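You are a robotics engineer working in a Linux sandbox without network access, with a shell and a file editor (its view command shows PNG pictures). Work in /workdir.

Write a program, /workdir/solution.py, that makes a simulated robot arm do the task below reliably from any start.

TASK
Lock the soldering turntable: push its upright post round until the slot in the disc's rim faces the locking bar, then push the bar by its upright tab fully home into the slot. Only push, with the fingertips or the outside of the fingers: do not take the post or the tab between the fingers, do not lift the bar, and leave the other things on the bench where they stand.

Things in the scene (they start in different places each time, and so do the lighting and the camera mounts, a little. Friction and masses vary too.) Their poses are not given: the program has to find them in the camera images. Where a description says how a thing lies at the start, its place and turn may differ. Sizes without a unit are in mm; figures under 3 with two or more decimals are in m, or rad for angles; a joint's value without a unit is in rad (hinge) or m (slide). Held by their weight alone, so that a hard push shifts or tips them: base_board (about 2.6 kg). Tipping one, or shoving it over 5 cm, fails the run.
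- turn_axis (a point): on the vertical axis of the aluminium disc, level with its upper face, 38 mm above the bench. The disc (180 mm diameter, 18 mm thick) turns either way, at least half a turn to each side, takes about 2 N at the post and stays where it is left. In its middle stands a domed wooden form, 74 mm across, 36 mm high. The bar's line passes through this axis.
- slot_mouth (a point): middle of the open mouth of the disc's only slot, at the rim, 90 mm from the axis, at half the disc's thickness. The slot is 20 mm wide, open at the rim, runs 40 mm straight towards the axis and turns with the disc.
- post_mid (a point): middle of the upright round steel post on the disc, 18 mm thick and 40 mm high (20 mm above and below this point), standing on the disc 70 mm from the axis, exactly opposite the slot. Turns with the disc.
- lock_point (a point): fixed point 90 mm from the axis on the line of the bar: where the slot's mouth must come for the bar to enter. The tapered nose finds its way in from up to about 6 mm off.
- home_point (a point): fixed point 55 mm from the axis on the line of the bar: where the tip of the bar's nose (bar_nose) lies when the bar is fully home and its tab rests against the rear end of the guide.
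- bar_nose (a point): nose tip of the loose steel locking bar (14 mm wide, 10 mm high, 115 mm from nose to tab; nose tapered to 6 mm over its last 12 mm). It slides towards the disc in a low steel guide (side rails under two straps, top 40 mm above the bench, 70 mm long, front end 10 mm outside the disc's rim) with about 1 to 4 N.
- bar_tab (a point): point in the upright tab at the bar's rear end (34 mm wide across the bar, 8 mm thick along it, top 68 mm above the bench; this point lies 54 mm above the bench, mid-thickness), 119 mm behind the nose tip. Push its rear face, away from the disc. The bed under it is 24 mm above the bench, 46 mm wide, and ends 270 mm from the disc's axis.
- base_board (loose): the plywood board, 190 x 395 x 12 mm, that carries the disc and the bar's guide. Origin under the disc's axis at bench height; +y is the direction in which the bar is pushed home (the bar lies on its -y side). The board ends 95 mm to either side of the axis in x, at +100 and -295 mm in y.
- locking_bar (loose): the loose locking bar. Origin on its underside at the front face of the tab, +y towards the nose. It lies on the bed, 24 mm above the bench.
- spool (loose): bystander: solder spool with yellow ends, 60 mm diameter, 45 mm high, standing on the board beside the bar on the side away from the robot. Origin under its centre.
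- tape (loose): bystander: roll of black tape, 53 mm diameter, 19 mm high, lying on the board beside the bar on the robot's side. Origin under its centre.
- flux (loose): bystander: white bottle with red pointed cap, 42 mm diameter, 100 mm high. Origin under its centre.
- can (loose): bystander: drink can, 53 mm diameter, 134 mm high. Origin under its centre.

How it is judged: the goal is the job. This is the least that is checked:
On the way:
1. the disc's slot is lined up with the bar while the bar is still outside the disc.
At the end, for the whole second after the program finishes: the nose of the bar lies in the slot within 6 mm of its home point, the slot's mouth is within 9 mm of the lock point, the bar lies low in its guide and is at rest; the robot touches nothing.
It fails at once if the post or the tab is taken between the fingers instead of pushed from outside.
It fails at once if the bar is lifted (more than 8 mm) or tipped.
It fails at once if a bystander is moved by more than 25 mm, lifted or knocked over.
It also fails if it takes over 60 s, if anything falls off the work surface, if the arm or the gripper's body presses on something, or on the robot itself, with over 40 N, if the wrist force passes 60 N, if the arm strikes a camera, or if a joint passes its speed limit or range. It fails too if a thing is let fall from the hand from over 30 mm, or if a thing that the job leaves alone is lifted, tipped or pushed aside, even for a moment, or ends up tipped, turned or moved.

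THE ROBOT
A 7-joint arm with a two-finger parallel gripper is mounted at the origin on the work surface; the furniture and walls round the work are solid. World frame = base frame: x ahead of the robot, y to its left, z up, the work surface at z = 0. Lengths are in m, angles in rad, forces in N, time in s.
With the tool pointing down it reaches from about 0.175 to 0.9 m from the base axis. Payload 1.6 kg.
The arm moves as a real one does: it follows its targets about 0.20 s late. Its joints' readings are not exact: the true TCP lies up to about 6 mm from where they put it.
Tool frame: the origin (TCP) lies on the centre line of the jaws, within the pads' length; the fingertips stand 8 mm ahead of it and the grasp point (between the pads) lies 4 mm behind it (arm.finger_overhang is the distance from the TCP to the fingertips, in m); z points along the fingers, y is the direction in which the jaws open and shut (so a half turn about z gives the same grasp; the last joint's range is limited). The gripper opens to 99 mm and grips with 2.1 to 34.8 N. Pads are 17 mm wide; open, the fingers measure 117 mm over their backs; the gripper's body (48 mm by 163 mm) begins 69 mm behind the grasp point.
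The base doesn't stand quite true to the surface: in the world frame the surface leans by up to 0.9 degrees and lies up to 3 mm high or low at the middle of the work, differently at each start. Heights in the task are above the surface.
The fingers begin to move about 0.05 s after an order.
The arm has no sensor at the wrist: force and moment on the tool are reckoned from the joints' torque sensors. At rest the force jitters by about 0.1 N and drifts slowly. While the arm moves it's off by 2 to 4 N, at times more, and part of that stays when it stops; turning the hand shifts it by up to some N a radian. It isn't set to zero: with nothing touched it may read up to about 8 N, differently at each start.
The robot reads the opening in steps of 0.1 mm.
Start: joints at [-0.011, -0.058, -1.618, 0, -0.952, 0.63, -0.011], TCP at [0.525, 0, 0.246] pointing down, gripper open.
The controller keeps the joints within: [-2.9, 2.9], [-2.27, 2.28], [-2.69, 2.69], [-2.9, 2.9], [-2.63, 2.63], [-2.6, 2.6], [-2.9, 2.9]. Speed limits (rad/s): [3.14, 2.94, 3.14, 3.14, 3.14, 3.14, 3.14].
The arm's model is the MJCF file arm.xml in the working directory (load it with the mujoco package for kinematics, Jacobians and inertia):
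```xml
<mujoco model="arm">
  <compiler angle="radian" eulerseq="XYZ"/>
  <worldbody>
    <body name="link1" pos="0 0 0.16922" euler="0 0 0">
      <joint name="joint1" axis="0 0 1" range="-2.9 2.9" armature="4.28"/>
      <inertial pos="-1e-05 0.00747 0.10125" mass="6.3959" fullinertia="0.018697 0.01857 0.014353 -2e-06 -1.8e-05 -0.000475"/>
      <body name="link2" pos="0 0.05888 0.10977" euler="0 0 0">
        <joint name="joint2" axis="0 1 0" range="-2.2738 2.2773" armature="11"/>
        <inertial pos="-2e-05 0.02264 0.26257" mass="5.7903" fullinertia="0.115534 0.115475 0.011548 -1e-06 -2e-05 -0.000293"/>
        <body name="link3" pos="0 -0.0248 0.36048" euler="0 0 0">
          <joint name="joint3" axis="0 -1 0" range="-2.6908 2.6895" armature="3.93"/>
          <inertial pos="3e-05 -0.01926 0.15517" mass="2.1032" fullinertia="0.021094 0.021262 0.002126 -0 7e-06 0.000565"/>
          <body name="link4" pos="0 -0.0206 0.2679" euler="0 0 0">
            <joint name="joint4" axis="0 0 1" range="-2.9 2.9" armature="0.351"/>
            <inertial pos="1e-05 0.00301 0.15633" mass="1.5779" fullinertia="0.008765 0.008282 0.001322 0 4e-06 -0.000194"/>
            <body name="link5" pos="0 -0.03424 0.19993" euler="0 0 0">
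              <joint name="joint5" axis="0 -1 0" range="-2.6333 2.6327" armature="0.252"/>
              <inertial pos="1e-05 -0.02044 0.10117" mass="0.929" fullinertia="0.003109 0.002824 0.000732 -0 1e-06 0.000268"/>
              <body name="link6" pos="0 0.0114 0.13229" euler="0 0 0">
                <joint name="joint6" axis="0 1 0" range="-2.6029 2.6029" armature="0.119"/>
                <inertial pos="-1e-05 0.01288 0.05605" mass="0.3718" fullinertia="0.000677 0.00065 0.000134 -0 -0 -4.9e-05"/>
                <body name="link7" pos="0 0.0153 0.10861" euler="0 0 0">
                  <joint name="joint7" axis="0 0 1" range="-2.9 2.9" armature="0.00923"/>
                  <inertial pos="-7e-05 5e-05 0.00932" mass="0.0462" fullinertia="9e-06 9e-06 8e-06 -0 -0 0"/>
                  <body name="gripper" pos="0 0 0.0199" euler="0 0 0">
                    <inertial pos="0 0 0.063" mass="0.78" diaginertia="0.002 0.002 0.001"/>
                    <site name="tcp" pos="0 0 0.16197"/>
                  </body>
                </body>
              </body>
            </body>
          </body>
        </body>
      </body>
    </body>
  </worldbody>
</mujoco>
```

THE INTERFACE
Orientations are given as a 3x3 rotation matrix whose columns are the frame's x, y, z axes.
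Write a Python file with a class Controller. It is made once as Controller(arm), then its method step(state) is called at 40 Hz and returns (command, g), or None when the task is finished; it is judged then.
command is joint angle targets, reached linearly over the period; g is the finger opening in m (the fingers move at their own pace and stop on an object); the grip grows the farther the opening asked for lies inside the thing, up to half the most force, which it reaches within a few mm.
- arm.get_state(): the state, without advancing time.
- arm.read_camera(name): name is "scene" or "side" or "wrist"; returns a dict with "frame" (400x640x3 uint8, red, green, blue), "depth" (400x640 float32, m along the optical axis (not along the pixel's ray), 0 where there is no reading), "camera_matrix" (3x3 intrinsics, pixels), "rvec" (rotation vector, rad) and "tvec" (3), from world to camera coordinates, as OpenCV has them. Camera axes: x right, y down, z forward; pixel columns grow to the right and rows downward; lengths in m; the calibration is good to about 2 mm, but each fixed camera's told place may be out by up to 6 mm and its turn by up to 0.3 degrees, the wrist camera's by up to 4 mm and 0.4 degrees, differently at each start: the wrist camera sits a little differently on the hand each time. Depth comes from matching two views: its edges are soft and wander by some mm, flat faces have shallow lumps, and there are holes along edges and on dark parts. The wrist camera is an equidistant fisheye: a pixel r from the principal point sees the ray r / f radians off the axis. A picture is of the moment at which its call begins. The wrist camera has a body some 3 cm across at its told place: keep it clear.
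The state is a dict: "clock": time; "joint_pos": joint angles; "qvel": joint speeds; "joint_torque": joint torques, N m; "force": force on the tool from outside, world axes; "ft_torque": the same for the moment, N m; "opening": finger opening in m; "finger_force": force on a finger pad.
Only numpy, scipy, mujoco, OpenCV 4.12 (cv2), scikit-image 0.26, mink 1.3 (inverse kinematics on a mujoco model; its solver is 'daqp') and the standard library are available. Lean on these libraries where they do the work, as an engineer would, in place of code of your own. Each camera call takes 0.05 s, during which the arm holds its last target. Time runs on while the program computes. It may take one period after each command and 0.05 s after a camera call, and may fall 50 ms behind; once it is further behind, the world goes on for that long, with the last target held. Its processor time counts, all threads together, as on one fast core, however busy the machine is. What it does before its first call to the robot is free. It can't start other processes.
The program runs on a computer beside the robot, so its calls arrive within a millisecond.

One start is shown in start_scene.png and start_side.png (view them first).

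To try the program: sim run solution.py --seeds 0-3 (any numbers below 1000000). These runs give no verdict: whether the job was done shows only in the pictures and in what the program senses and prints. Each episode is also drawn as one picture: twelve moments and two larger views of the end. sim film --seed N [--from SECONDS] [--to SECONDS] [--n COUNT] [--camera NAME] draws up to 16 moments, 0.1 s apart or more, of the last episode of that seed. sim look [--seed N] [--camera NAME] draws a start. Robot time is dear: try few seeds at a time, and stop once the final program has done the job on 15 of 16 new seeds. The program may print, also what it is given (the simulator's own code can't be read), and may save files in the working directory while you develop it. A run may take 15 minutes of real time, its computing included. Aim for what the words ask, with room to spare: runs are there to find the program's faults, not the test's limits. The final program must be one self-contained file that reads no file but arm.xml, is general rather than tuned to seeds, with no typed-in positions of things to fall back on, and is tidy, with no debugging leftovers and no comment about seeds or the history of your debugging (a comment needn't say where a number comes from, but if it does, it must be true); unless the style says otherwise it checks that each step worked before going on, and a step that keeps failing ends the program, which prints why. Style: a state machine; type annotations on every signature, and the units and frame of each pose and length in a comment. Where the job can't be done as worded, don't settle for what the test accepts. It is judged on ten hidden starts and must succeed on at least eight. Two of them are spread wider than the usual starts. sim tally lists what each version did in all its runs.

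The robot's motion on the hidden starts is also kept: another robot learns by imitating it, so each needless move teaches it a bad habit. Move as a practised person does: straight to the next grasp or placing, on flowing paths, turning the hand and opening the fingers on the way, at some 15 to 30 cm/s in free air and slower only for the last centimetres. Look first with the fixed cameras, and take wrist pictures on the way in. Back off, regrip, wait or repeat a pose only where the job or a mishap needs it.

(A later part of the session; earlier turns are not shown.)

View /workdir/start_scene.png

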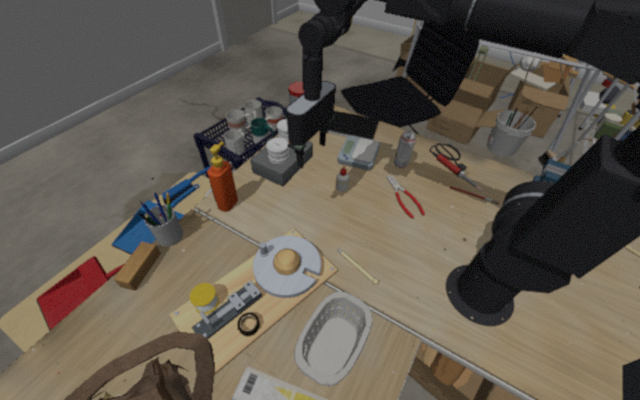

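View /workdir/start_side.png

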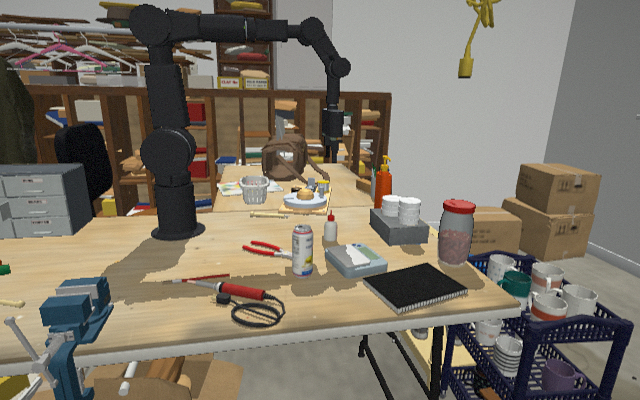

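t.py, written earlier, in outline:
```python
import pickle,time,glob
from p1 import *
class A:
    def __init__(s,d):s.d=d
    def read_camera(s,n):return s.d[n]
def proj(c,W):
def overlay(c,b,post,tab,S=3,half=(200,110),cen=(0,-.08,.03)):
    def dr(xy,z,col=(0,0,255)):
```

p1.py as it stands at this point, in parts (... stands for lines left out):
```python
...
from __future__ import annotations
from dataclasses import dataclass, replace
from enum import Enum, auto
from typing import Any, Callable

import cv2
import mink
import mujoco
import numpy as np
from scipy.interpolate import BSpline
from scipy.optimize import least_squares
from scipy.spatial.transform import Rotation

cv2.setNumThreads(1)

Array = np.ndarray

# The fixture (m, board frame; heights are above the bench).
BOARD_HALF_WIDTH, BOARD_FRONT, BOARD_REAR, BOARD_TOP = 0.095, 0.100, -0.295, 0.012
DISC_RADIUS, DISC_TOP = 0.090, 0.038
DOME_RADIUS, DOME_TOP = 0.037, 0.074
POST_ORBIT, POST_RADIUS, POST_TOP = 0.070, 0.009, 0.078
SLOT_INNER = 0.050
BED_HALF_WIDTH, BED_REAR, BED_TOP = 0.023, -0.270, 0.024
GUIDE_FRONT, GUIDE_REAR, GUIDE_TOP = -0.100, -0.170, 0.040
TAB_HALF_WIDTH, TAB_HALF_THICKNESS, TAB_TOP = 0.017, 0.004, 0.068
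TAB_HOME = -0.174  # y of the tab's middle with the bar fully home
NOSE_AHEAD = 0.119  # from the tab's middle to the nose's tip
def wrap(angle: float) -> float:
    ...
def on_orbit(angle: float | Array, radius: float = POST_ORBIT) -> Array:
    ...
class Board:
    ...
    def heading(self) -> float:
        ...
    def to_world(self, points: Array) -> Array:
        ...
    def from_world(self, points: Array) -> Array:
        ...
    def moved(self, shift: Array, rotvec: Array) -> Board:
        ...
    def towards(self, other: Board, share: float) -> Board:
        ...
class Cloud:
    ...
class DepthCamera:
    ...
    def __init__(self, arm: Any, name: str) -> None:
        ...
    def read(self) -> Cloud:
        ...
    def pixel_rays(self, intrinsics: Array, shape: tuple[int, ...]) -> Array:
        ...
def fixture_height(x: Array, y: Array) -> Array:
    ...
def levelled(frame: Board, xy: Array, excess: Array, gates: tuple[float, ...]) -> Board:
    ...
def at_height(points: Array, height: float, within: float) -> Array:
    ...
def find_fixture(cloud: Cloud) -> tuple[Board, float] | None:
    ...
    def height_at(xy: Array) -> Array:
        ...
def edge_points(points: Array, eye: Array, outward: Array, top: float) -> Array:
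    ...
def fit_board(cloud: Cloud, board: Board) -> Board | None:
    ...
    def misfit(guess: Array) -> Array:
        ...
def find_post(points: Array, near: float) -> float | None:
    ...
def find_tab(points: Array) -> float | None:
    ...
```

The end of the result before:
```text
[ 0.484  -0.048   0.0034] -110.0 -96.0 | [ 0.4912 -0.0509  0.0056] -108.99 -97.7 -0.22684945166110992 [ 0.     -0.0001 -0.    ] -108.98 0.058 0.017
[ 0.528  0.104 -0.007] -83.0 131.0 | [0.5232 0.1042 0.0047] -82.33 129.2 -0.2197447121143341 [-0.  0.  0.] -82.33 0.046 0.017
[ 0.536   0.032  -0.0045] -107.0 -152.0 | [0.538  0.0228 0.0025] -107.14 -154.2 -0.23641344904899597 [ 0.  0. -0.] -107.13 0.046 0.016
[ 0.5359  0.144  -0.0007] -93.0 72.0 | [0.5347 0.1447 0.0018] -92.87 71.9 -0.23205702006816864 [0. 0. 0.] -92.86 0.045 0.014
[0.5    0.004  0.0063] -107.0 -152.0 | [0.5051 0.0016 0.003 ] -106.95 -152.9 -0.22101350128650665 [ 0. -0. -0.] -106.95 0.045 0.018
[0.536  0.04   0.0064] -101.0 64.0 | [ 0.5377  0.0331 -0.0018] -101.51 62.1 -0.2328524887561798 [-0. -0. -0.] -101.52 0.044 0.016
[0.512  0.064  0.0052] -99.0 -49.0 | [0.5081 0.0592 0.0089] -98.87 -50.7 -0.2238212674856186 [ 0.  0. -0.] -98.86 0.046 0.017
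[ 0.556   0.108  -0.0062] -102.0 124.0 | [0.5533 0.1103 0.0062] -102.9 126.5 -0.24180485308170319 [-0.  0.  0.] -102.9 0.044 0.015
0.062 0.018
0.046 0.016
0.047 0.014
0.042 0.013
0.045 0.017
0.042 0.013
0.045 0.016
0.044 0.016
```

```bash
cd /workdir; cat > p2.py <<'E'


def find_obstacles(cloud: Cloud, board: Board) -> Array:
    """Points (m, world) of things round the disc that stand high enough to meet the gripper's body."""
    points = board.from_world(cloud.points)
    tall = cloud.points[(points[:, 2] > 0.11) & (np.hypot(points[:, 0], points[:, 1]) < 0.22)]
    return tall[KDTree(tall).query_ball_point(tall, 0.008, return_length=True) >= 8]  # lone points are blur


@dataclass(frozen=True)
class Estimate:
    """What is known of the fixture."""

    board: Board
    post: float  # the post's angle, rad
    tab: float  # board y of the tab's middle, m
    finger_back: float  # from the TCP to the pushing face of the shut fingers, as the wrist camera sees it, m

    def towards(self, other: Estimate, share: float) -> Estimate:
        """The estimate that lies `share` (0..1) of the way to `other`."""
        return Estimate(self.board.towards(other.board, share),
                        self.post + share * (other.post - self.post),
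                        self.tab + share * (other.tab - self.tab),
                        self.finger_back + share * (other.finger_back - self.finger_back))


# -------------------------------------------------------------------------------------- motion
# A pose is [x, y, z, heading, lean]: the TCP (m, world), the heading of the side that carries the
# wrist camera (rad), and how far the top of the hand leans from upright towards that side (rad).

PERIOD = 0.025  # s
CAMERA_TIME = 0.05  # s
ACCELERATION = 0.7  # m/s^2
TURN_LEVER = 0.13  # a radian of hand turn counts as this much path, m
FINGER_BACK = 0.009  # from the TCP to the back of a shut finger, m
BODY_MIDDLE, BODY_HALF = np.array([0.0, 0.0, -0.123]), np.array([0.024, 0.082, 0.05])  # gripper's body, m, tool
CAMERA_MIDDLE, CAMERA_RADIUS = np.array([-0.070, 0.008, -0.142]), 0.02  # wrist camera's body, m, tool


def tool_axes(pose: Array) -> Rotation:
    """Turn from tool axes to world axes at `pose`."""
    return Rotation.from_euler("ZY", [pose[3], np.pi + pose[4]])


def raised(pose: Array, height: float) -> Array:
    """`pose` moved up by `height` (m)."""
    return pose + np.array([0.0, 0.0, height, 0.0, 0.0])


def clearance(pose: Array, obstacles: Array) -> float:
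    """Least distance (m) from the gripper's body and the wrist camera at `pose` to `obstacles` (m, world)."""
    points = tool_axes(pose).apply(obstacles - pose[:3], inverse=True)
    to_body = np.linalg.norm(np.maximum(np.abs(points - BODY_MIDDLE) - BODY_HALF, 0.0), axis=1)
    to_camera = np.linalg.norm(points - CAMERA_MIDDLE, axis=1) - CAMERA_RADIUS
    return float(np.minimum(to_body, to_camera).min(initial=np.inf))


class Kinematics:
    """Forward and inverse kinematics of the TCP."""

    def __init__(self) -> None:
        model = mujoco.MjModel.from_xml_path("arm.xml")
        self.measured, self.commanded = mink.Configuration(model), mink.Configuration(model)
        self.tcp_task = mink.FrameTask("tcp", "site", position_cost=1.0, orientation_cost=0.5)
        self.posture_task = mink.PostureTask(model, cost=0.003 * np.array([0, 1, 1, 1, 1, 1, 0]))
        self.limits = [mink.ConfigurationLimit(model, min_distance_from_limits=0.05)]

    def start_at(self, joints: Array) -> None:
        """Makes `joints` (rad) the present command and the preferred posture."""
        self.commanded.update(joints)
        self.posture_task.set_target(joints)

    def pose(self, joints: Array) -> Array:
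        """The pose at `joints` (rad)."""
        self.measured.update(joints)
        tcp = self.measured.get_transform_frame_to_world("tcp", "site")
        x_axis, y_axis, _ = tcp.rotation().as_matrix().T
        return np.append(tcp.translation(), [np.arctan2(-y_axis[0], y_axis[1]), np.arcsin(x_axis[2])])

    def joints(self, pose: Array) -> Array:
        """Joint angles (rad) for `pose`, near the last ones."""
        turn = mink.SO3.from_matrix(tool_axes(pose).as_matrix())
        self.tcp_task.set_target(mink.SE3.from_rotation_and_translation(turn, pose[:3]))
        for _ in range(2):
            velocity = mink.solve_ik(self.commanded, [self.tcp_task, self.posture_task], PERIOD, "daqp",
                                     damping=1e-5, limits=self.limits)
            self.commanded.integrate_inplace(velocity, PERIOD)
        return self.commanded.q


@dataclass(frozen=True)
class Pace:
    """How a stroke is run."""

    top: float  # m/s
    braking: float  # m/s^2
    final: float  # m/s


REACHING = Pace(0.28, 0.45, 0.05)
TURNING = Pace(0.11, 0.14, 0.01)
SLIDING = Pace(0.08, 0.10, 0.01)
LEAVING = Pace(0.20, 0.50, 0.01)


@dataclass
class Stroke:
    """A run along a path, which may shift under it as the estimate improves."""

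    path: Callable[[float], Array]  # distance along it (m) to pose
    length: float  # m
    pace: Pace
    speed: float  # m/s
    distance: float = 0.0  # m

    @classmethod
    def curve(cls, controls: Callable[[], list[Array]], pace: Pace, speed: float) -> Stroke:
        """A stroke along the cubic B-spline with the control poses that `controls` gives."""
        count = len(controls())
        basis = BSpline(np.r_[[0.0] * 3, np.linspace(0, 1, count - 2), [1.0] * 3], np.eye(count), 3)
        shares = np.linspace(0, 1, 200)
        steps = np.diff(basis(shares) @ controls(), axis=0) * [1, 1, 1, TURN_LEVER, TURN_LEVER]
        distances = np.r_[0.0, np.cumsum(np.linalg.norm(steps, axis=1))]
        return cls(lambda distance: basis(np.interp(distance, distances, shares)) @ controls(),
                   distances[-1], pace, speed)

    @property
    def remaining(self) -> float:
        """Distance (m) still to go."""
        return self.length - self.distance

    def advance(self, duration: float) -> Array:
        """The pose after another `duration` (s)."""
        braked = np.sqrt(self.pace.final ** 2 + 2 * self.pace.braking * max(self.remaining - self.speed * duration, 0))
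        self.speed = min(self.speed + ACCELERATION * duration, self.pace.top, braked)
        self.distance = min(self.distance + self.speed * duration, self.length)
        return self.path(self.distance)


# ------------------------------------------------------------------------------- state machine

POST_PUSH_HEIGHT, TAB_PUSH_HEIGHT = 0.056, 0.039  # of the fingertips above the bench, m
CRUISE_HEIGHT, SURVEY_HEIGHT = 0.118, 0.19  # the same when crossing the fixture and when looking it over, m
DROP_GAP, ENTRY_GAP = 0.020, 0.006  # behind the post or tab, when coming down and when the push begins, m
TURN_AIM, TURN_TOLERANCE = 0.0015 / DISC_RADIUS, 0.004 / DISC_RADIUS  # slot off the bar's line, rad
OVERTRAVEL, HOME_TOLERANCE = 0.002, 0.003  # of the bar, m
BUMP_FORCE, JAM_FORCE, SEAT_FORCE = 16.0, 10.0, 4.0  # N
PICTURE_INTERVAL, BLEND_TIME, TIME_LIMIT = 0.35, 0.15, 52.0  # s
MAX_MISHAPS = 4


class Phase(Enum):
    LOOK = auto()  # find the fixture, choose what to do
    REACH_POST = auto()
    TURN_DISC = auto()
    CHECK_TURN = auto()
    REACH_TAB = auto()
    PUSH_BAR = auto()
    WITHDRAW = auto()
    CHECK_LOCK = auto()
    RECOVER = auto()  # rise to where the wrist camera sees the whole fixture
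    FINISHED = auto()


class Controller:
    """Pushes the post, then the tab, with the back of one shut finger."""

    def __init__(self, arm: Any) -> None:
        self.arm = arm
        self.kinematics = Kinematics()
        self.scene, self.wrist = DepthCamera(arm, "scene"), DepthCamera(arm, "wrist")
        self.handlers: dict[Phase, Callable[[], None]] = {
            Phase.LOOK: self.look, Phase.REACH_POST: self.reach_post, Phase.TURN_DISC: self.turn_disc,
            Phase.CHECK_TURN: self.check_turn, Phase.REACH_TAB: self.reach_tab, Phase.PUSH_BAR: self.push_bar,
            Phase.WITHDRAW: self.withdraw, Phase.CHECK_LOCK: self.check_lock, Phase.RECOVER: self.recover}
        self.phase = Phase.LOOK
        self.mishaps = self.nudges = 0
        self.stroke: Stroke | None = None
        self.target: Array | None = None  # commanded pose
        self.actual = np.zeros(5)  # pose by the joints' readings
        self.clock = self.path_clock = self.next_picture = self.stroke_end = 0.0  # s
        self.force, self.free_force = np.zeros(3), np.zeros(3)  # now and before the present contact, N, world
        self.sliding_forces: list[float] = []  # against the push on the bar, N
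        self.seen: Estimate | None = None  # from the latest pictures
        self.steered: Estimate | None = None  # follows `seen` smoothly; paths are laid out by it
        self.post_seen = self.tab_seen = False  # by the wrist camera in the present phase
        self.obstacles = np.empty((0, 3))  # m, world
        self.sense = 1.0  # of the disc's turn: +1 anticlockwise from above
        self.first_angle = self.last_angle = 0.0  # post angles at which the present turn begins and ends, rad
        self.hand_turn = self.lean = 0.0  # the hand's heading less the board's at post angle 0, and its lean, rad

    def step(self, state: dict[str, Any]) -> tuple[Array, float] | None:
        self.clock, self.force = state["clock"], np.array(state["force"])
        self.actual = self.kinematics.pose(state["joint_pos"])
        if self.target is None:
            self.kinematics.start_at(state["joint_pos"])
            self.target = self.actual
        if self.clock > TIME_LIMIT:
            self.finish(f"Failed: out of time in {self.phase.name}.")
        else:
            self.handlers[self.phase]()
        if self.phase is Phase.FINISHED:
            return None
        self.follow_stroke()
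        return self.kinematics.joints(self.target), 0.0

    # ---- bookkeeping

    def enter(self, phase: Phase, stroke: Stroke | None = None) -> None:
        self.phase, self.stroke = phase, stroke
        self.post_seen = self.tab_seen = False
        self.free_force = self.force

    def finish(self, message: str) -> None:
        print(message)
        self.enter(Phase.FINISHED)

    def mishap(self, reason: str) -> None:
        """Backs off upwards to look afresh, or gives up if things keep going wrong."""
        print(f"{self.phase.name}: {reason}.")
        self.mishaps += 1
        if self.steered is None:
            if self.mishaps > MAX_MISHAPS:
                self.finish("Failed: the turntable cannot be found.")
            return
        start, clear = self.target, self.backed_off()
        survey = np.append(self.steered.board.to_world(np.array([0.0, -0.08, SURVEY_HEIGHT])), [self.bar_heading(), 0])
        controls = [start, clear, raised(clear, max(survey[2] - clear[2], 0.0)), survey]
        self.enter(Phase.RECOVER, Stroke.curve(lambda: controls, LEAVING, 0.0))

    def follow_stroke(self) -> None:
        """Moves the target on by the time that has passed.  It runs a little ahead before a picture's pause."""
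        now = self.arm.get_state()["clock"]
        pause_next = self.phase in (Phase.REACH_POST, Phase.TURN_DISC, Phase.REACH_TAB) and self.picture_due(now + PERIOD)
        horizon = now + PERIOD + (CAMERA_TIME / 2 if pause_next else 0.0)
        duration = float(np.clip(horizon - self.path_clock, 0.0, PERIOD + CAMERA_TIME))
        self.path_clock = horizon
        if self.stroke is not None:
            if self.stroke.distance == 0:
                duration = PERIOD
            if self.stroke.remaining > 0:
                self.stroke_end = horizon
            self.steered = self.steered.towards(self.seen, 1 - np.exp(-duration / BLEND_TIME))
            self.target = self.stroke.advance(duration)

    def arrived(self, within: float) -> bool:
        """Whether the stroke is over and the arm `within` (m) of its end, or as near as it will come."""
        return self.stroke.remaining <= 0 and (np.linalg.norm(self.actual[:3] - self.target[:3]) < within
                                               or self.clock > self.stroke_end + 0.6)

    def bumped(self) -> bool:
        """Treats a large change of force as a mishap."""
        if np.linalg.norm(self.force - self.free_force) < BUMP_FORCE:
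            return False
        self.mishap("the hand met something")
        return True

    # ---- looking

    def picture_due(self, clock: float) -> bool:
        return clock >= self.next_picture - PERIOD / 2

    def take_picture(self, cloud: Cloud | None = None) -> bool:
        """Updates the estimate from a wrist picture; tells whether it showed the post."""
        self.next_picture = self.clock + PICTURE_INTERVAL
        cloud = cloud or self.wrist.read()
        board = fit_board(cloud, self.seen.board)
        if board is None:
            return False
        points = board.from_world(cloud.points)
        expected = self.seen.post
        if self.phase in (Phase.TURN_DISC, Phase.CHECK_TURN):
            expected = self.sense * max(self.sense * expected, self.sense * self.angle_at_finger())
        post, tab = find_post(points, expected), find_tab(points)
        self.seen = replace(self.seen, board=board)
        if post is not None:
            self.seen, self.post_seen = replace(self.seen, post=expected + wrap(post - expected)), True
        if tab is not None:
            self.seen, self.tab_seen = replace(self.seen, tab=tab), True
        return post is not None

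    def angle_at_finger(self) -> float:
        """The angle (rad) that the post has if it lies against the finger."""
        x, y, _ = self.seen.board.from_world(self.actual[:3])
        angle = np.arctan2(-x, y) + self.sense * np.arcsin((self.seen.finger_back + POST_RADIUS) / np.hypot(x, y))
        middle = (self.first_angle + self.last_angle) / 2
        return middle + wrap(angle - middle)

    # ---- poses

    def post_pose(self, angle: float, gap: float = 0.0) -> Array:
        """The pose with the finger's back `gap` (m) behind the post at `angle` (rad), square to its orbit."""
        angle -= self.sense * gap / POST_ORBIT
        board, behind = self.steered.board, self.steered.finger_back + POST_RADIUS
        radius = POST_ORBIT + abs(self.lean) * (POST_TOP - POST_PUSH_HEIGHT - self.arm.finger_overhang)
        xy = on_orbit(angle, radius) - on_orbit(angle + self.sense * np.pi / 2, behind)
        place = board.to_world(np.append(xy, POST_PUSH_HEIGHT + self.arm.finger_overhang))
        return np.append(place, [board.heading + self.hand_turn + angle, self.lean])

    def bar_heading(self) -> float:
        """The heading (rad) nearest to straight ahead that turns a finger's back to the tab."""
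        return wrap(2 * self.steered.board.heading + np.pi) / 2

    def tab_pose(self, tab: float, gap: float = 0.0) -> Array:
        """The pose with the finger's back `gap` (m) behind the tab at board y `tab` (m)."""
        y = tab - TAB_HALF_THICKNESS - gap - self.steered.finger_back
        place = self.steered.board.to_world(np.array([0.0, y, TAB_PUSH_HEIGHT + self.arm.finger_overhang]))
        return np.append(place, [self.bar_heading(), 0.0])

    def at_cruise(self, pose: Array) -> Array:
        """`pose` raised, if need be, to clear the fixture."""
        height = self.steered.board.from_world(pose[:3])[2] - self.arm.finger_overhang
        return raised(pose, max(CRUISE_HEIGHT - height, 0.0))

    def backed_off(self) -> Array:
        """The commanded pose drawn back and up a little from what the finger is pushing."""
        if self.phase in (Phase.TURN_DISC, Phase.CHECK_TURN):
            back = on_orbit(self.angle_at_finger() - self.sense * np.pi / 2, 0.012)
        else:
            back = np.array([0.0, -0.012 if self.phase is Phase.PUSH_BAR else 0.0])
        return self.target + np.append(self.steered.board.turn.apply(np.append(back, 0.008)), [0.0, 0.0])

    # ---- phases

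    def look(self) -> None:
        """The scene camera finds the fixture at the start, the wrist camera after a mishap."""
        clouds = [self.wrist.read()] if self.seen else [self.scene.read(), self.wrist.read()]
        found = next(filter(None, map(find_fixture, clouds)), None)
        if found is None:
            return self.mishap("the turntable is not in sight")
        if self.seen is None:
            self.obstacles = find_obstacles(clouds[0], found[0])
        self.seen = Estimate(*found, tab=BED_REAR + 0.03, finger_back=FINGER_BACK)
        self.take_picture(clouds[-1])
        self.steered = self.seen
        if self.post_seen and abs(self.seen.post) < TURN_TOLERANCE:
            self.begin_reach_tab()
        elif self.tab_seen and self.seen.tab + NOSE_AHEAD > -DISC_RADIUS + 0.012:
            self.begin_reach_tab()  # the nose is in the slot already
        else:
            self.begin_reach_post()

    def begin_reach_post(self) -> None:
        """Chooses the shorter way round, the hand's turn, and the least lean that clears what stands near."""
        angle, start, confirmed = self.steered.post, self.target, self.post_seen
        self.sense = -np.sign(angle)
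        midway = self.steered.board.heading + angle / 2
        half_turns = round((start[3] - midway) / np.pi)
        self.hand_turn = half_turns * np.pi
        inwards = 1.0 if half_turns % 2 else -1.0
        for self.lean in inwards * np.linspace(0.0, 0.35, 6):
            poses = [self.post_pose(along, gap) for along in np.linspace(angle, 0.0, 12) for gap in (0.0, DROP_GAP)]
            if min(clearance(pose, self.obstacles) for pose in poses) > 0.025:
                break

        def controls() -> list[Array]:
            drop, entry = (self.post_pose(self.steered.post, gap) for gap in (DROP_GAP, ENTRY_GAP))
            return [start, raised(drop, 0.095), raised(drop, 0.035), drop, entry]

        self.enter(Phase.REACH_POST, Stroke.curve(controls, REACHING, 0.0))
        self.post_seen = confirmed

    def reach_post(self) -> None:
        if self.bumped():
            return
        if self.stroke.remaining <= 0:
            self.nudges = 0
            self.begin_turn(self.steered.post - self.sense * ENTRY_GAP / POST_ORBIT, 0.0)
        elif self.stroke.remaining < 0.06 and not self.post_seen:
            self.mishap("the wrist camera does not see the post")
        elif self.picture_due(self.clock):
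            self.take_picture()

    def begin_turn(self, first: float, last: float) -> None:
        """Carries the finger round from post angle `first` to `last` (rad)."""
        self.first_angle, self.last_angle = first, last
        self.enter(Phase.TURN_DISC, Stroke(lambda distance: self.post_pose(first + self.sense * distance / POST_ORBIT),
                                           abs(last - first) * POST_ORBIT, TURNING, self.stroke.speed))

    def turn_disc(self) -> None:
        """While the post rides on the finger, pictures measure where the finger's back is, and so where to stop."""
        if self.bumped():
            return
        if self.stroke.remaining <= 0:
            self.enter(Phase.CHECK_TURN, self.stroke)
        elif self.picture_due(self.clock) and self.take_picture():
            lead = self.sense * (self.seen.post - self.angle_at_finger()) * POST_ORBIT  # m
            riding = self.sense * (self.angle_at_finger() - self.first_angle) * POST_ORBIT > 2.5 * ENTRY_GAP
            if lead < -0.012:
                self.mishap("the finger slipped past the post")
            elif riding and abs(lead) < 0.008:
                self.seen = replace(self.seen, finger_back=self.seen.finger_back + 0.6 * lead)

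    def check_turn(self) -> None:
        if not self.arrived(0.001):
            return
        if not self.take_picture():
            return self.mishap("the post is out of sight")
        lag = np.linalg.norm(self.actual[:2] - self.target[:2]) / POST_ORBIT  # rad
        short = -self.sense * self.seen.post
        if short - lag > TURN_AIM and self.nudges < 3:
            self.nudges += 1
            self.begin_turn(self.last_angle, self.last_angle + self.sense * (short - lag / 2))
        elif abs(short) < TURN_TOLERANCE:
            self.begin_reach_tab()
        else:
            self.mishap(f"the slot is {1000 * abs(short) * DISC_RADIUS:.1f} mm off the bar's line")

    def begin_reach_tab(self) -> None:
        start, clear = self.target, self.backed_off()

        def controls() -> list[Array]:
            drop, entry = (self.tab_pose(self.steered.tab, gap) for gap in (DROP_GAP, ENTRY_GAP))
            return [start, clear, self.at_cruise(clear), self.at_cruise(drop), raised(drop, 0.03), drop, entry]

        self.enter(Phase.REACH_TAB, Stroke.curve(controls, REACHING, 0.0))

    def reach_tab(self) -> None:
        """Pictures on the way find the tab and check once more that the slot faces the bar."""
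        if self.bumped():
            return
        if self.stroke.remaining <= 0:
            self.begin_push()
        elif self.stroke.remaining < 0.06 and not self.tab_seen:
            self.mishap("the wrist camera does not see the tab")
        elif self.picture_due(self.clock) and self.take_picture() and abs(self.seen.post) > 1.3 * TURN_TOLERANCE:
            self.mishap("the slot no longer faces the bar")

    def begin_push(self) -> None:
        first = self.steered.tab - ENTRY_GAP
        self.sliding_forces = []
        self.enter(Phase.PUSH_BAR, Stroke(lambda distance: self.tab_pose(first + distance),
                                          TAB_HOME + OVERTRAVEL - first, SLIDING, self.stroke.speed))

    def push_bar(self) -> None:
        """Pushes until the tab is felt to meet the guide, or is a little past where it should."""
        board = self.steered.board
        resistance = -board.turn.apply(self.force - self.free_force, inverse=True)[1]  # N
        to_home = board.from_world(self.tab_pose(TAB_HOME)[:3])[1] - board.from_world(self.actual[:3])[1]  # m
        if to_home > 0.005:
            self.sliding_forces.append(resistance)
            if resistance > JAM_FORCE:
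                self.mishap("the bar jammed")
            else:
                self.bumped()
        elif resistance > np.median(self.sliding_forces[-10:] or [0.0]) + SEAT_FORCE or self.arrived(0.0008):
            start, clear = self.target, self.backed_off()
            controls = [start, clear, raised(clear, 0.02), raised(clear, 0.05)]
            self.enter(Phase.WITHDRAW, Stroke.curve(lambda: controls, LEAVING, 0.0))

    def withdraw(self) -> None:
        if self.arrived(0.004):
            self.enter(Phase.CHECK_LOCK)

    def check_lock(self) -> None:
        """The bar can only be home if its nose is in the slot."""
        self.take_picture()
        if not self.tab_seen:
            self.mishap("the tab is out of sight")
        elif TAB_HOME - self.seen.tab > HOME_TOLERANCE:
            self.mishap(f"the bar is {1000 * (TAB_HOME - self.seen.tab):.1f} mm short of home")
        else:
            self.finish(f"Locked: the tab is seen {1000 * abs(TAB_HOME - self.seen.tab):.1f} mm from home.")

    def recover(self) -> None:
        if not self.arrived(0.004):
            return
        if self.mishaps > MAX_MISHAPS:
            self.finish("Failed: the same job keeps going wrong, for the reasons above.")
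        else:
            self.enter(Phase.LOOK)
E
sed -i 's/^from scipy.spatial.transform/from scipy.spatial import KDTree\n&/' p1.py
cat p1.py p2.py > solution.py; rm p1.py p2.py; sed -i 's/from p1 /from solution /' t.py
cat > devtail.py <<'E'

import pickle,glob,time
_C=Controller
class Spy:
    def __init__(s,a):s.a=a;s.finger_overhang=a.finger_overhang;s.last=None
    def get_state(s):return s.a.get_state()
    def read_camera(s,n):
        s.last=s.a.read_camera(n);return s.last
class Controller(_C):
    def __init__(s,arm):
        super().__init__(Spy(arm));s.log=[];s.pics=[]
    def take_picture(s,cloud=None):
        b=s.seen.board
        r=super().take_picture(cloud);e=s.seen
        s.pics.append(dict(t=s.clock,ph=s.phase.name,c=s.arm.last,o=e.board.origin,rv=e.board.turn.as_rotvec(),post=e.post,tab=e.tab,fb=e.finger_back,ok=r,fit=e.board is not b,actual=s.actual))
        return r
    def step(s,st):
        t0=time.process_time()
        r=super().step(st)
        s.log.append(dict(st=st,ph=s.phase.name,tg=s.target,ac=s.actual,cpu=time.process_time()-t0,lean=s.lean))
        if r is None:
            k=len(glob.glob('data/r*.pkl'));pickle.dump((s.log,s.pics),open(f'data/r{k:03d}.pkl','wb'));print('log',k)
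        return r
E
cat > rep.py <<'E'
import sys
from t import *
def rep(k,verbose=True):
    log,pics=pickle.load(open(f'data/r{k:03d}.pkl','rb'))
    print('== run',k,'lean',log[-1]['lean'],'max cpu',max(l['cpu'] for l in log[1:]))
    for p in pics:
        b=Board(p['o'],Rotation.from_rotvec(p['rv']))
        print(f"{p['t']:.2f} {p['ph']:10s} fit={p['fit']:d} post={p['ok']:d} o={(p['o']*1000).round(1)} hd={np.degrees(b.heading):.2f} post={np.degrees(p['post']):.1f} tab={p['tab']*1000:.1f} fb={p['fb']*1000:.1f} tcp={(b.from_world(p['actual'][:3])*1000).round(1)} {np.degrees(p['actual'][3]):.0f}")
    if verbose:
      for l in log:
        if l['ph'] in('PUSH_BAR','WITHDRAW'):print(f"{l['st']['clock']:.3f}",l['ph'],(b.from_world(l['tg'][:3])*1000).round(1),(b.from_world(l['ac'][:3])*1000).round(1),b.turn.apply(l['st']['force'],inverse=True).round(1))
    return log,pics
def ov(p,S=2):
    b=Board(p['o'],Rotation.from_rotvec(p['rv']))
    import t
    c=p['c'];K=c['camera_matrix']
    Rm=cv2.Rodrigues(np.array(c['rvec']))[0];cen=b.from_world((np.array([0,-.01,.2])-c['tvec'])@Rm)
    im=overlay(c,b,p['post'],p['tab'],S=S,half=(320,160),cen=cen)
    cv2.putText(im,f"{p['t']:.2f} {p['ph']}",(10,30),0,1,(255,255,255),2);return im
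if __name__=='__main__':
    log,pics=rep(int(sys.argv[1]))
    ct=[p for p in pics if p['ph']=='CHECK_TURN'];rt=[p for p in pics if p['ph']=='REACH_TAB']
    sel=[ct[-1],rt[len(rt)//2],pics[-1]] if ct and rt else pics[-3:]
    cv2.imwrite('m.png',np.vstack([ov(p) for p in sel]))
E
cat solution.py devtail.py > dev.py; sim run dev.py --seeds 3-3 && python rep.py 0
```

```text
seed 3: ran (9.3 s)
  peaks (forces smoothed over 0.04 s; joint_speed as a share of its limit): {'wrist_N': 4.94, 'joint_speed': 0.48}
  printed:
    Locked: the tab is seen 0.1 mm from home.
    log 0
seed 3 drawn, picture: /workdir/pics/film_10_3.png
1 run
== run 0 lean -0.0 max cpu 0.023010688000000057
0.00 LOOK       fit=1 post=1 o=[534.7 144.8   1.7] hd=-92.98 post=72.0 tab=-232.0 fb=9.0 tcp=[ -1.9 145.2 244. ] 0
0.35 REACH_POST fit=1 post=1 o=[534.6 144.8   1.7] hd=-92.95 post=72.2 tab=-232.0 fb=9.0 tcp=[ -3.  142.  242.3] -0
0.70 REACH_POST fit=1 post=1 o=[535.2 145.    1.9] hd=-92.99 post=72.6 tab=-230.3 fb=9.0 tcp=[-24.6  93.  214.9] -1
1.05 REACH_POST fit=1 post=1 o=[536.4 145.    2. ] hd=-93.02 post=73.4 tab=-230.6 fb=9.0 tcp=[-55.4  18.3 163.2] -3
1.40 REACH_POST fit=1 post=1 o=[537.2 144.9   2.4] hd=-92.80 post=73.6 tab=-230.3 fb=9.0 tcp=[-67.9 -15.2  89. ] -5
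1.75 TURN_DISC  fit=1 post=1 o=[537.  145.1   2.4] hd=-92.84 post=73.6 tab=-230.3 fb=9.0 tcp=[-71.1  -4.3  64.4] -14
2.10 TURN_DISC  fit=1 post=1 o=[536.6 145.1   2. ] hd=-92.86 post=54.2 tab=-230.3 fb=9.0 tcp=[-67.3  26.3  63.4] -41
2.45 TURN_DISC  fit=1 post=1 o=[536.5 145.6   2.6] hd=-93.03 post=25.7 tab=-230.3 fb=9.0 tcp=[-46.2  55.1  63.4] -69
2.80 TURN_DISC  fit=1 post=1 o=[536.6 145.4   2.9] hd=-92.74 post=6.7 tab=-230.3 fb=8.9 tcp=[-25.8  66.5  63.5] -87
3.27 CHECK_TURN fit=1 post=1 o=[536.6 145.8   3. ] hd=-92.96 post=0.7 tab=-230.3 fb=8.8 tcp=[-18.8  69.6  63.9] -93
3.62 REACH_TAB  fit=1 post=1 o=[536.6 145.6   2.9] hd=-92.93 post=1.2 tab=-230.3 fb=8.8 tcp=[-20.6  70.1  69.5] -93
3.98 REACH_TAB  fit=1 post=1 o=[537.2 146.1   2.3] hd=-92.68 post=1.9 tab=-230.3 fb=8.8 tcp=[-27.3  26.5 108.7] -81
4.33 REACH_TAB  fit=1 post=1 o=[537.8 146.7   1.8] hd=-92.88 post=2.2 tab=-230.3 fb=8.8 tcp=[-19.5 -53.4 123.6] -59
4.67 REACH_TAB  fit=1 post=1 o=[538.5 147.3   1.4] hd=-92.82 post=1.8 tab=-229.6 fb=8.8 tcp=[ -11.8 -136.5  125. ] -36
5.03 REACH_TAB  fit=1 post=1 o=[538.8 147.5   0.9] hd=-92.92 post=2.3 tab=-231.5 fb=8.8 tcp=[  -4.7 -220.   116.4] -14
5.38 REACH_TAB  fit=1 post=0 o=[539.2 147.9   0.9] hd=-92.98 post=2.3 tab=-233.4 fb=8.8 tcp=[   0.5 -259.7   68. ] -3
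7.95 CHECK_LOCK fit=1 post=1 o=[538.8 147.7   1.4] hd=-92.88 post=1.3 tab=-174.1 fb=8.8 tcp=[  -2.2 -197.   102.1] -3
5.475 PUSH_BAR [  -0.4 -249.2   46.8] [   0.8 -257.1   55.3] [-2.3 -0.3  0.1]
5.500 PUSH_BAR [  -0.4 -247.2   46.8] [   1.  -256.1   53.3] [-2.1  0.1 -0.2]
5.525 PUSH_BAR [  -0.5 -245.2   46.8] [   1.1 -255.    51.8] [-2.4 -0.3 -0.4]
5.550 PUSH_BAR [  -0.5 -243.3   46.8] [   1.  -254.    50.7] [-2.4 -0.4 -0.1]
5.575 PUSH_BAR [  -0.6 -241.3   46.8] [   0.8 -253.1   49.9] [-2.5 -0.7  0.2]
5.600 PUSH_BAR [  -0.6 -239.3   46.8] [   0.5 -252.1   49.3] [-2.5 -0.7 -0.1]
5.625 PUSH_BAR [  -0.6 -237.3   46.8] [   0.2 -251.1   49. ] [-2.6 -0.7 -0.1]
5.650 PUSH_BAR [  -0.7 -235.3   46.8] [  -0.1 -249.9   48.7] [-2.7 -0.9 -0.2]
5.675 PUSH_BAR [  -0.7 -233.4   46.8] [  -0.4 -248.6   48.6] [-2.6 -0.8  0.3]
5.700 PUSH_BAR [  -0.7 -231.4   46.8] [  -0.7 -247.2   48.5] [-2.5 -1.1  0.3]
5.725 PUSH_BAR [  -0.7 -229.4   46.8] [  -1.  -245.6   48.5] [-2.8 -0.9  0.5]
5.750 PUSH_BAR [  -0.7 -227.4   46.8] [  -1.2 -244.    48.5] [-2.9 -0.9  0.5]
5.775 PUSH_BAR [  -0.7 -225.4   46.8] [  -1.5 -242.5   48.5] [-3.  -0.9  0.4]
5.800 PUSH_BAR [  -0.7 -223.4   46.8] [  -1.6 -240.8   48.5] [-2.9 -1.4  0.7]
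5.825 PUSH_BAR [  -0.7 -221.4   46.8] [  -1.6 -238.9   48.5] [-3.2 -1.5  1. ]
5.850 PUSH_BAR [  -0.7 -219.4   46.8] [  -1.5 -236.9   48.5] [-2.6 -1.2  0.9]
5.875 PUSH_BAR [  -0.7 -217.4   46.8] [  -1.5 -235.    48.4] [-2.4 -1.6  0.3]
5.900 PUSH_BAR [  -0.7 -215.4   46.8] [  -1.5 -233.    48.4] [-2.3 -1.6  0.4]
5.925 PUSH_BAR [  -0.7 -213.5   46.8] [  -1.5 -231.    48.3] [-1.8 -1.7  0.1]
5.950 PUSH_BAR [  -0.7 -211.7   46.8] [  -1.4 -229.    48.2] [-2.5 -1.3  0.2]
5.975 PUSH_BAR [  -0.7 -209.9   46.8] [  -1.4 -227.    48.1] [-2.5 -1.6  0.4]
6.000 PUSH_BAR [  -0.7 -208.2   46.8] [  -1.3 -224.9   47.9] [-2.1 -1.8  0.4]
6.025 PUSH_BAR [  -0.7 -206.5   46.8] [  -1.3 -222.9   47.8] [-1.8 -2.2  0.4]
6.050 PUSH_BAR [  -0.7 -204.9   46.8] [  -1.2 -220.9   47.7] [-1.9 -2.2  0.9]
6.075 PUSH_BAR [  -0.7 -203.4   46.8] [  -1.1 -219.    47.6] [-2.2 -2.2  0.8]
6.100 PUSH_BAR [  -0.7 -201.9   46.8] [  -1.1 -217.    47.5] [-2.3 -2.2  0.7]
6.125 PUSH_BAR [  -0.7 -200.5   46.8] [  -1.  -215.1   47.4] [-1.9 -2.3  0.7]
6.150 PUSH_BAR [  -0.7 -199.2   46.8] [  -1.  -213.3   47.3] [-1.9 -2.4  1.1]
6.175 PUSH_BAR [  -0.7 -197.9   46.8] [  -1.  -211.5   47.2] [-2.  -2.3  1.2]
6.200 PUSH_BAR [  -0.7 -196.6   46.8] [  -0.9 -209.8   47.2] [-2.1 -1.9  1.2]
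6.225 PUSH_BAR [  -0.7 -195.5   46.8] [  -0.9 -208.1   47.1] [-1.7 -1.8  1.1]
6.250 PUSH_BAR [  -0.7 -194.4   46.8] [  -0.9 -206.5   47.1] [-2.  -1.8  1.6]
6.275 PUSH_BAR [  -0.7 -193.3   46.8] [  -0.9 -204.9   47.1] [-2.1 -1.8  1.4]
6.300 PUSH_BAR [  -0.7 -192.3   46.8] [  -0.9 -203.4   47. ] [-2.5 -1.5  1.7]
6.325 PUSH_BAR [  -0.7 -191.4   46.8] [  -0.9 -202.    47. ] [-2.2 -1.8  1.5]
6.350 PUSH_BAR [  -0.7 -190.5   46.8] [  -0.9 -200.6   47. ] [-2.1 -2.   1.1]
6.375 PUSH_BAR [  -0.7 -189.7   46.8] [  -0.8 -199.3   47. ] [-2.2 -2.1  1. ]
6.400 PUSH_BAR [  -0.7 -189.    46.8] [  -0.8 -198.1   47. ] [-2.1 -2.   1.1]
6.425 PUSH_BAR [  -0.7 -188.3   46.8] [  -0.8 -196.9   46.9] [-2.2 -1.6  1.4]
6.450 PUSH_BAR [  -0.7 -187.7   46.8] [  -0.8 -195.7   46.9] [-2.  -1.6  1.6]
6.475 PUSH_BAR [  -0.7 -187.1   46.8] [  -0.8 -194.6   46.9] [-2.  -1.7  1.6]
6.500 PUSH_BAR [  -0.7 -186.6   46.8] [  -0.8 -193.6   46.9] [-2.  -1.8  1.6]
6.525 PUSH_BAR [  -0.7 -186.1   46.8] [  -0.8 -192.6   46.9] [-1.8 -1.9  1.6]
6.550 PUSH_BAR [  -0.7 -185.7   46.8] [  -0.8 -191.7   46.8] [-1.8 -2.   1.7]
6.575 PUSH_BAR [  -0.7 -185.4   46.8] [  -0.7 -190.9   46.8] [-1.9 -2.1  1.9]
6.600 PUSH_BAR [  -0.7 -185.1   46.8] [  -0.7 -190.1   46.8] [-2.  -2.2  2.1]
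6.625 PUSH_BAR [  -0.7 -185.    46.8] [  -0.7 -189.4   46.8] [-2.1 -2.5  2.2]
6.650 PUSH_BAR [  -0.7 -185.    46.8] [  -0.7 -188.7   46.8] [-2.  -2.5  2.3]
6.675 PUSH_BAR [  -0.7 -185.    46.8] [  -0.7 -188.1   46.8] [-1.9 -2.2  2.4]
6.700 PUSH_BAR [  -0.7 -185.    46.8] [  -0.7 -187.6   46.8] [-1.9 -2.2  2.2]
6.725 PUSH_BAR [  -0.7 -185.    46.8] [  -0.7 -187.1   46.8] [-2.  -2.3  2.1]
6.750 PUSH_BAR [  -0.7 -185.    46.8] [  -0.7 -186.7   46.8] [-1.9 -2.2  2.3]
6.775 PUSH_BAR [  -0.7 -185.    46.8] [  -0.7 -186.4   46.8] [-1.9 -2.1  2.4]
6.800 PUSH_BAR [  -0.7 -185.    46.8] [  -0.7 -186.1   46.8] [-1.7 -2.1  2.2]
6.825 PUSH_BAR [  -0.7 -185.    46.8] [  -0.8 -186.    46.8] [-1.3 -3.7  2.3]
6.850 PUSH_BAR [  -0.7 -185.    46.8] [  -0.8 -186.    46.8] [-1.2 -3.7  1.9]
6.875 PUSH_BAR [  -0.7 -185.    46.8] [  -0.8 -186.    46.9] [-1.3 -3.9  1.6]
6.900 PUSH_BAR [  -0.7 -185.    46.8] [  -0.7 -186.    46.8] [-1.4 -4.2  1.7]
6.925 PUSH_BAR [  -0.7 -185.    46.8] [  -0.7 -186.    46.8] [-1.3 -4.4  1.9]
6.950 PUSH_BAR [  -0.7 -185.    46.8] [  -0.7 -186.    46.8] [-1.3 -4.5  2. ]
6.975 PUSH_BAR [  -0.7 -185.    46.8] [  -0.7 -185.9   46.8] [-1.3 -4.7  1.9]
7.000 PUSH_BAR [  -0.7 -185.    46.8] [  -0.7 -185.9   46.8] [-1.3 -4.8  2.1]
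7.025 PUSH_BAR [  -0.7 -185.    46.8] [  -0.7 -185.9   46.9] [-1.2 -5.   2. ]
7.050 PUSH_BAR [  -0.7 -185.    46.8] [  -0.8 -185.9   46.9] [-1.3 -5.2  2.1]
7.075 PUSH_BAR [  -0.7 -185.    46.8] [  -0.8 -185.9   46.9] [-1.2 -5.3  2.1]
7.100 PUSH_BAR [  -0.7 -185.    46.8] [  -0.8 -185.9   46.9] [-1.2 -5.5  2.1]
7.125 PUSH_BAR [  -0.7 -185.    46.8] [  -0.8 -185.9   46.9] [-1.2 -5.6  2. ]
7.150 PUSH_BAR [  -0.7 -185.    46.8] [  -0.8 -185.9   46.9] [-1.3 -5.8  2. ]
7.175 WITHDRAW [  -0.7 -185.3   47. ] [  -0.8 -185.8   46.9] [-1.2 -5.9  2.1]
7.200 WITHDRAW [  -0.7 -186.    47.5] [  -0.8 -185.8   46.9] [-1.3 -6.2  2.1]
7.225 WITHDRAW [  -0.7 -187.    48.4] [  -0.8 -185.8   46.9] [-1.3 -6.4  2.1]
7.250 WITHDRAW [  -0.7 -188.3   49.6] [  -0.8 -185.8   46.9] [-1.3 -6.2  2. ]
7.275 WITHDRAW [  -0.7 -189.7   51.3] [  -0.8 -185.8   46.9] [-1.2 -6.2  1.9]
7.300 WITHDRAW [  -0.8 -191.1   53.5] [  -0.8 -185.8   46.9] [-1.2 -6.2  1.9]
7.325 WITHDRAW [  -0.8 -192.5   56.2] [  -0.8 -185.8   46.9] [-1.4 -5.8  1.4]
7.350 WITHDRAW [  -0.8 -193.7   59.5] [  -0.6 -185.8   47.1] [-1.9 -4.1  0.2]
7.375 WITHDRAW [  -0.9 -194.7   63.3] [  -0.3 -185.7   47.4] [-1.8 -2.5 -0.3]
7.400 WITHDRAW [  -0.9 -195.5   67.6] [   0.  -185.7   48. ] [-1.7 -1.7 -0.2]
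7.425 WITHDRAW [  -1.  -196.1   72.1] [   0.3 -185.9   48.8] [-1.7 -1.3 -0.3]
7.450 WITHDRAW [  -1.1 -196.5   76.3] [   0.4 -186.4   50. ] [-1.  -0.3 -0.1]
7.475 WITHDRAW [  -1.1 -196.7   80.2] [   0.4 -187.2   51.5] [-1.6  0.1 -0.6]
7.500 WITHDRAW [  -1.2 -196.9   83.8] [   0.4 -188.2   53.6] [-1.8  0.3 -0.8]
7.525 WITHDRAW [  -1.2 -197.    87.1] [   0.2 -189.3   56.1] [-1.8  0.1 -0.9]
7.550 WITHDRAW [  -1.3 -197.    90.1] [  -0.  -190.4   59. ] [-1.9  0.2 -1.1]
7.575 WITHDRAW [  -1.3 -197.1   92.8] [  -0.3 -191.5   62.3] [-2.3  0.7 -0.7]
7.600 WITHDRAW [  -1.4 -197.1   95.2] [  -0.6 -192.5   65.9] [-2.1  0.5 -0.3]
7.625 WITHDRAW [  -1.4 -197.1   97.3] [  -0.9 -193.5   69.7] [-2.  -0.  -0.6]
7.650 WITHDRAW [  -1.4 -197.1   99.2] [  -1.3 -194.3   73.5] [-2.3  0.1 -0.2]
7.675 WITHDRAW [  -1.5 -197.1  100.7] [  -1.6 -195.    77.3] [-2.3 -0.3  0.6]
7.700 WITHDRAW [  -1.5 -197.1  102. ] [  -1.8 -195.6   81. ] [-2.2 -0.2  0.2]
7.725 WITHDRAW [  -1.5 -197.1  103. ] [  -2.1 -196.    84.5] [-2.1  0.2  0.2]
7.750 WITHDRAW [  -1.5 -197.1  103.7] [  -2.2 -196.4   87.8] [-1.8 -0.3 -0.3]
7.775 WITHDRAW [  -1.5 -197.1  104.2] [  -2.4 -196.6   90.7] [-1.5 -0.2 -0.7]
7.800 WITHDRAW [  -1.5 -197.1  104.5] [  -2.5 -196.8   93.3] [-1.8  0.1 -0.4]
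7.825 WITHDRAW [  -1.5 -197.1  104.8] [  -2.5 -197.    95.6] [-1.9 -0.  -0.4]
7.850 WITHDRAW [  -1.5 -197.1  104.8] [  -2.5 -197.    97.5] [-1.9  0.1 -0.2]
7.875 WITHDRAW [  -1.5 -197.1  104.8] [  -2.4 -197.1   99.1] [-2.1 -0.  -0.4]
7.900 WITHDRAW [  -1.5 -197.1  104.8] [  -2.4 -197.1  100.4] [-1.9  0.1 -0.4]
```

View /workdir/m.png

View /workdir/pics/film_10_3.png

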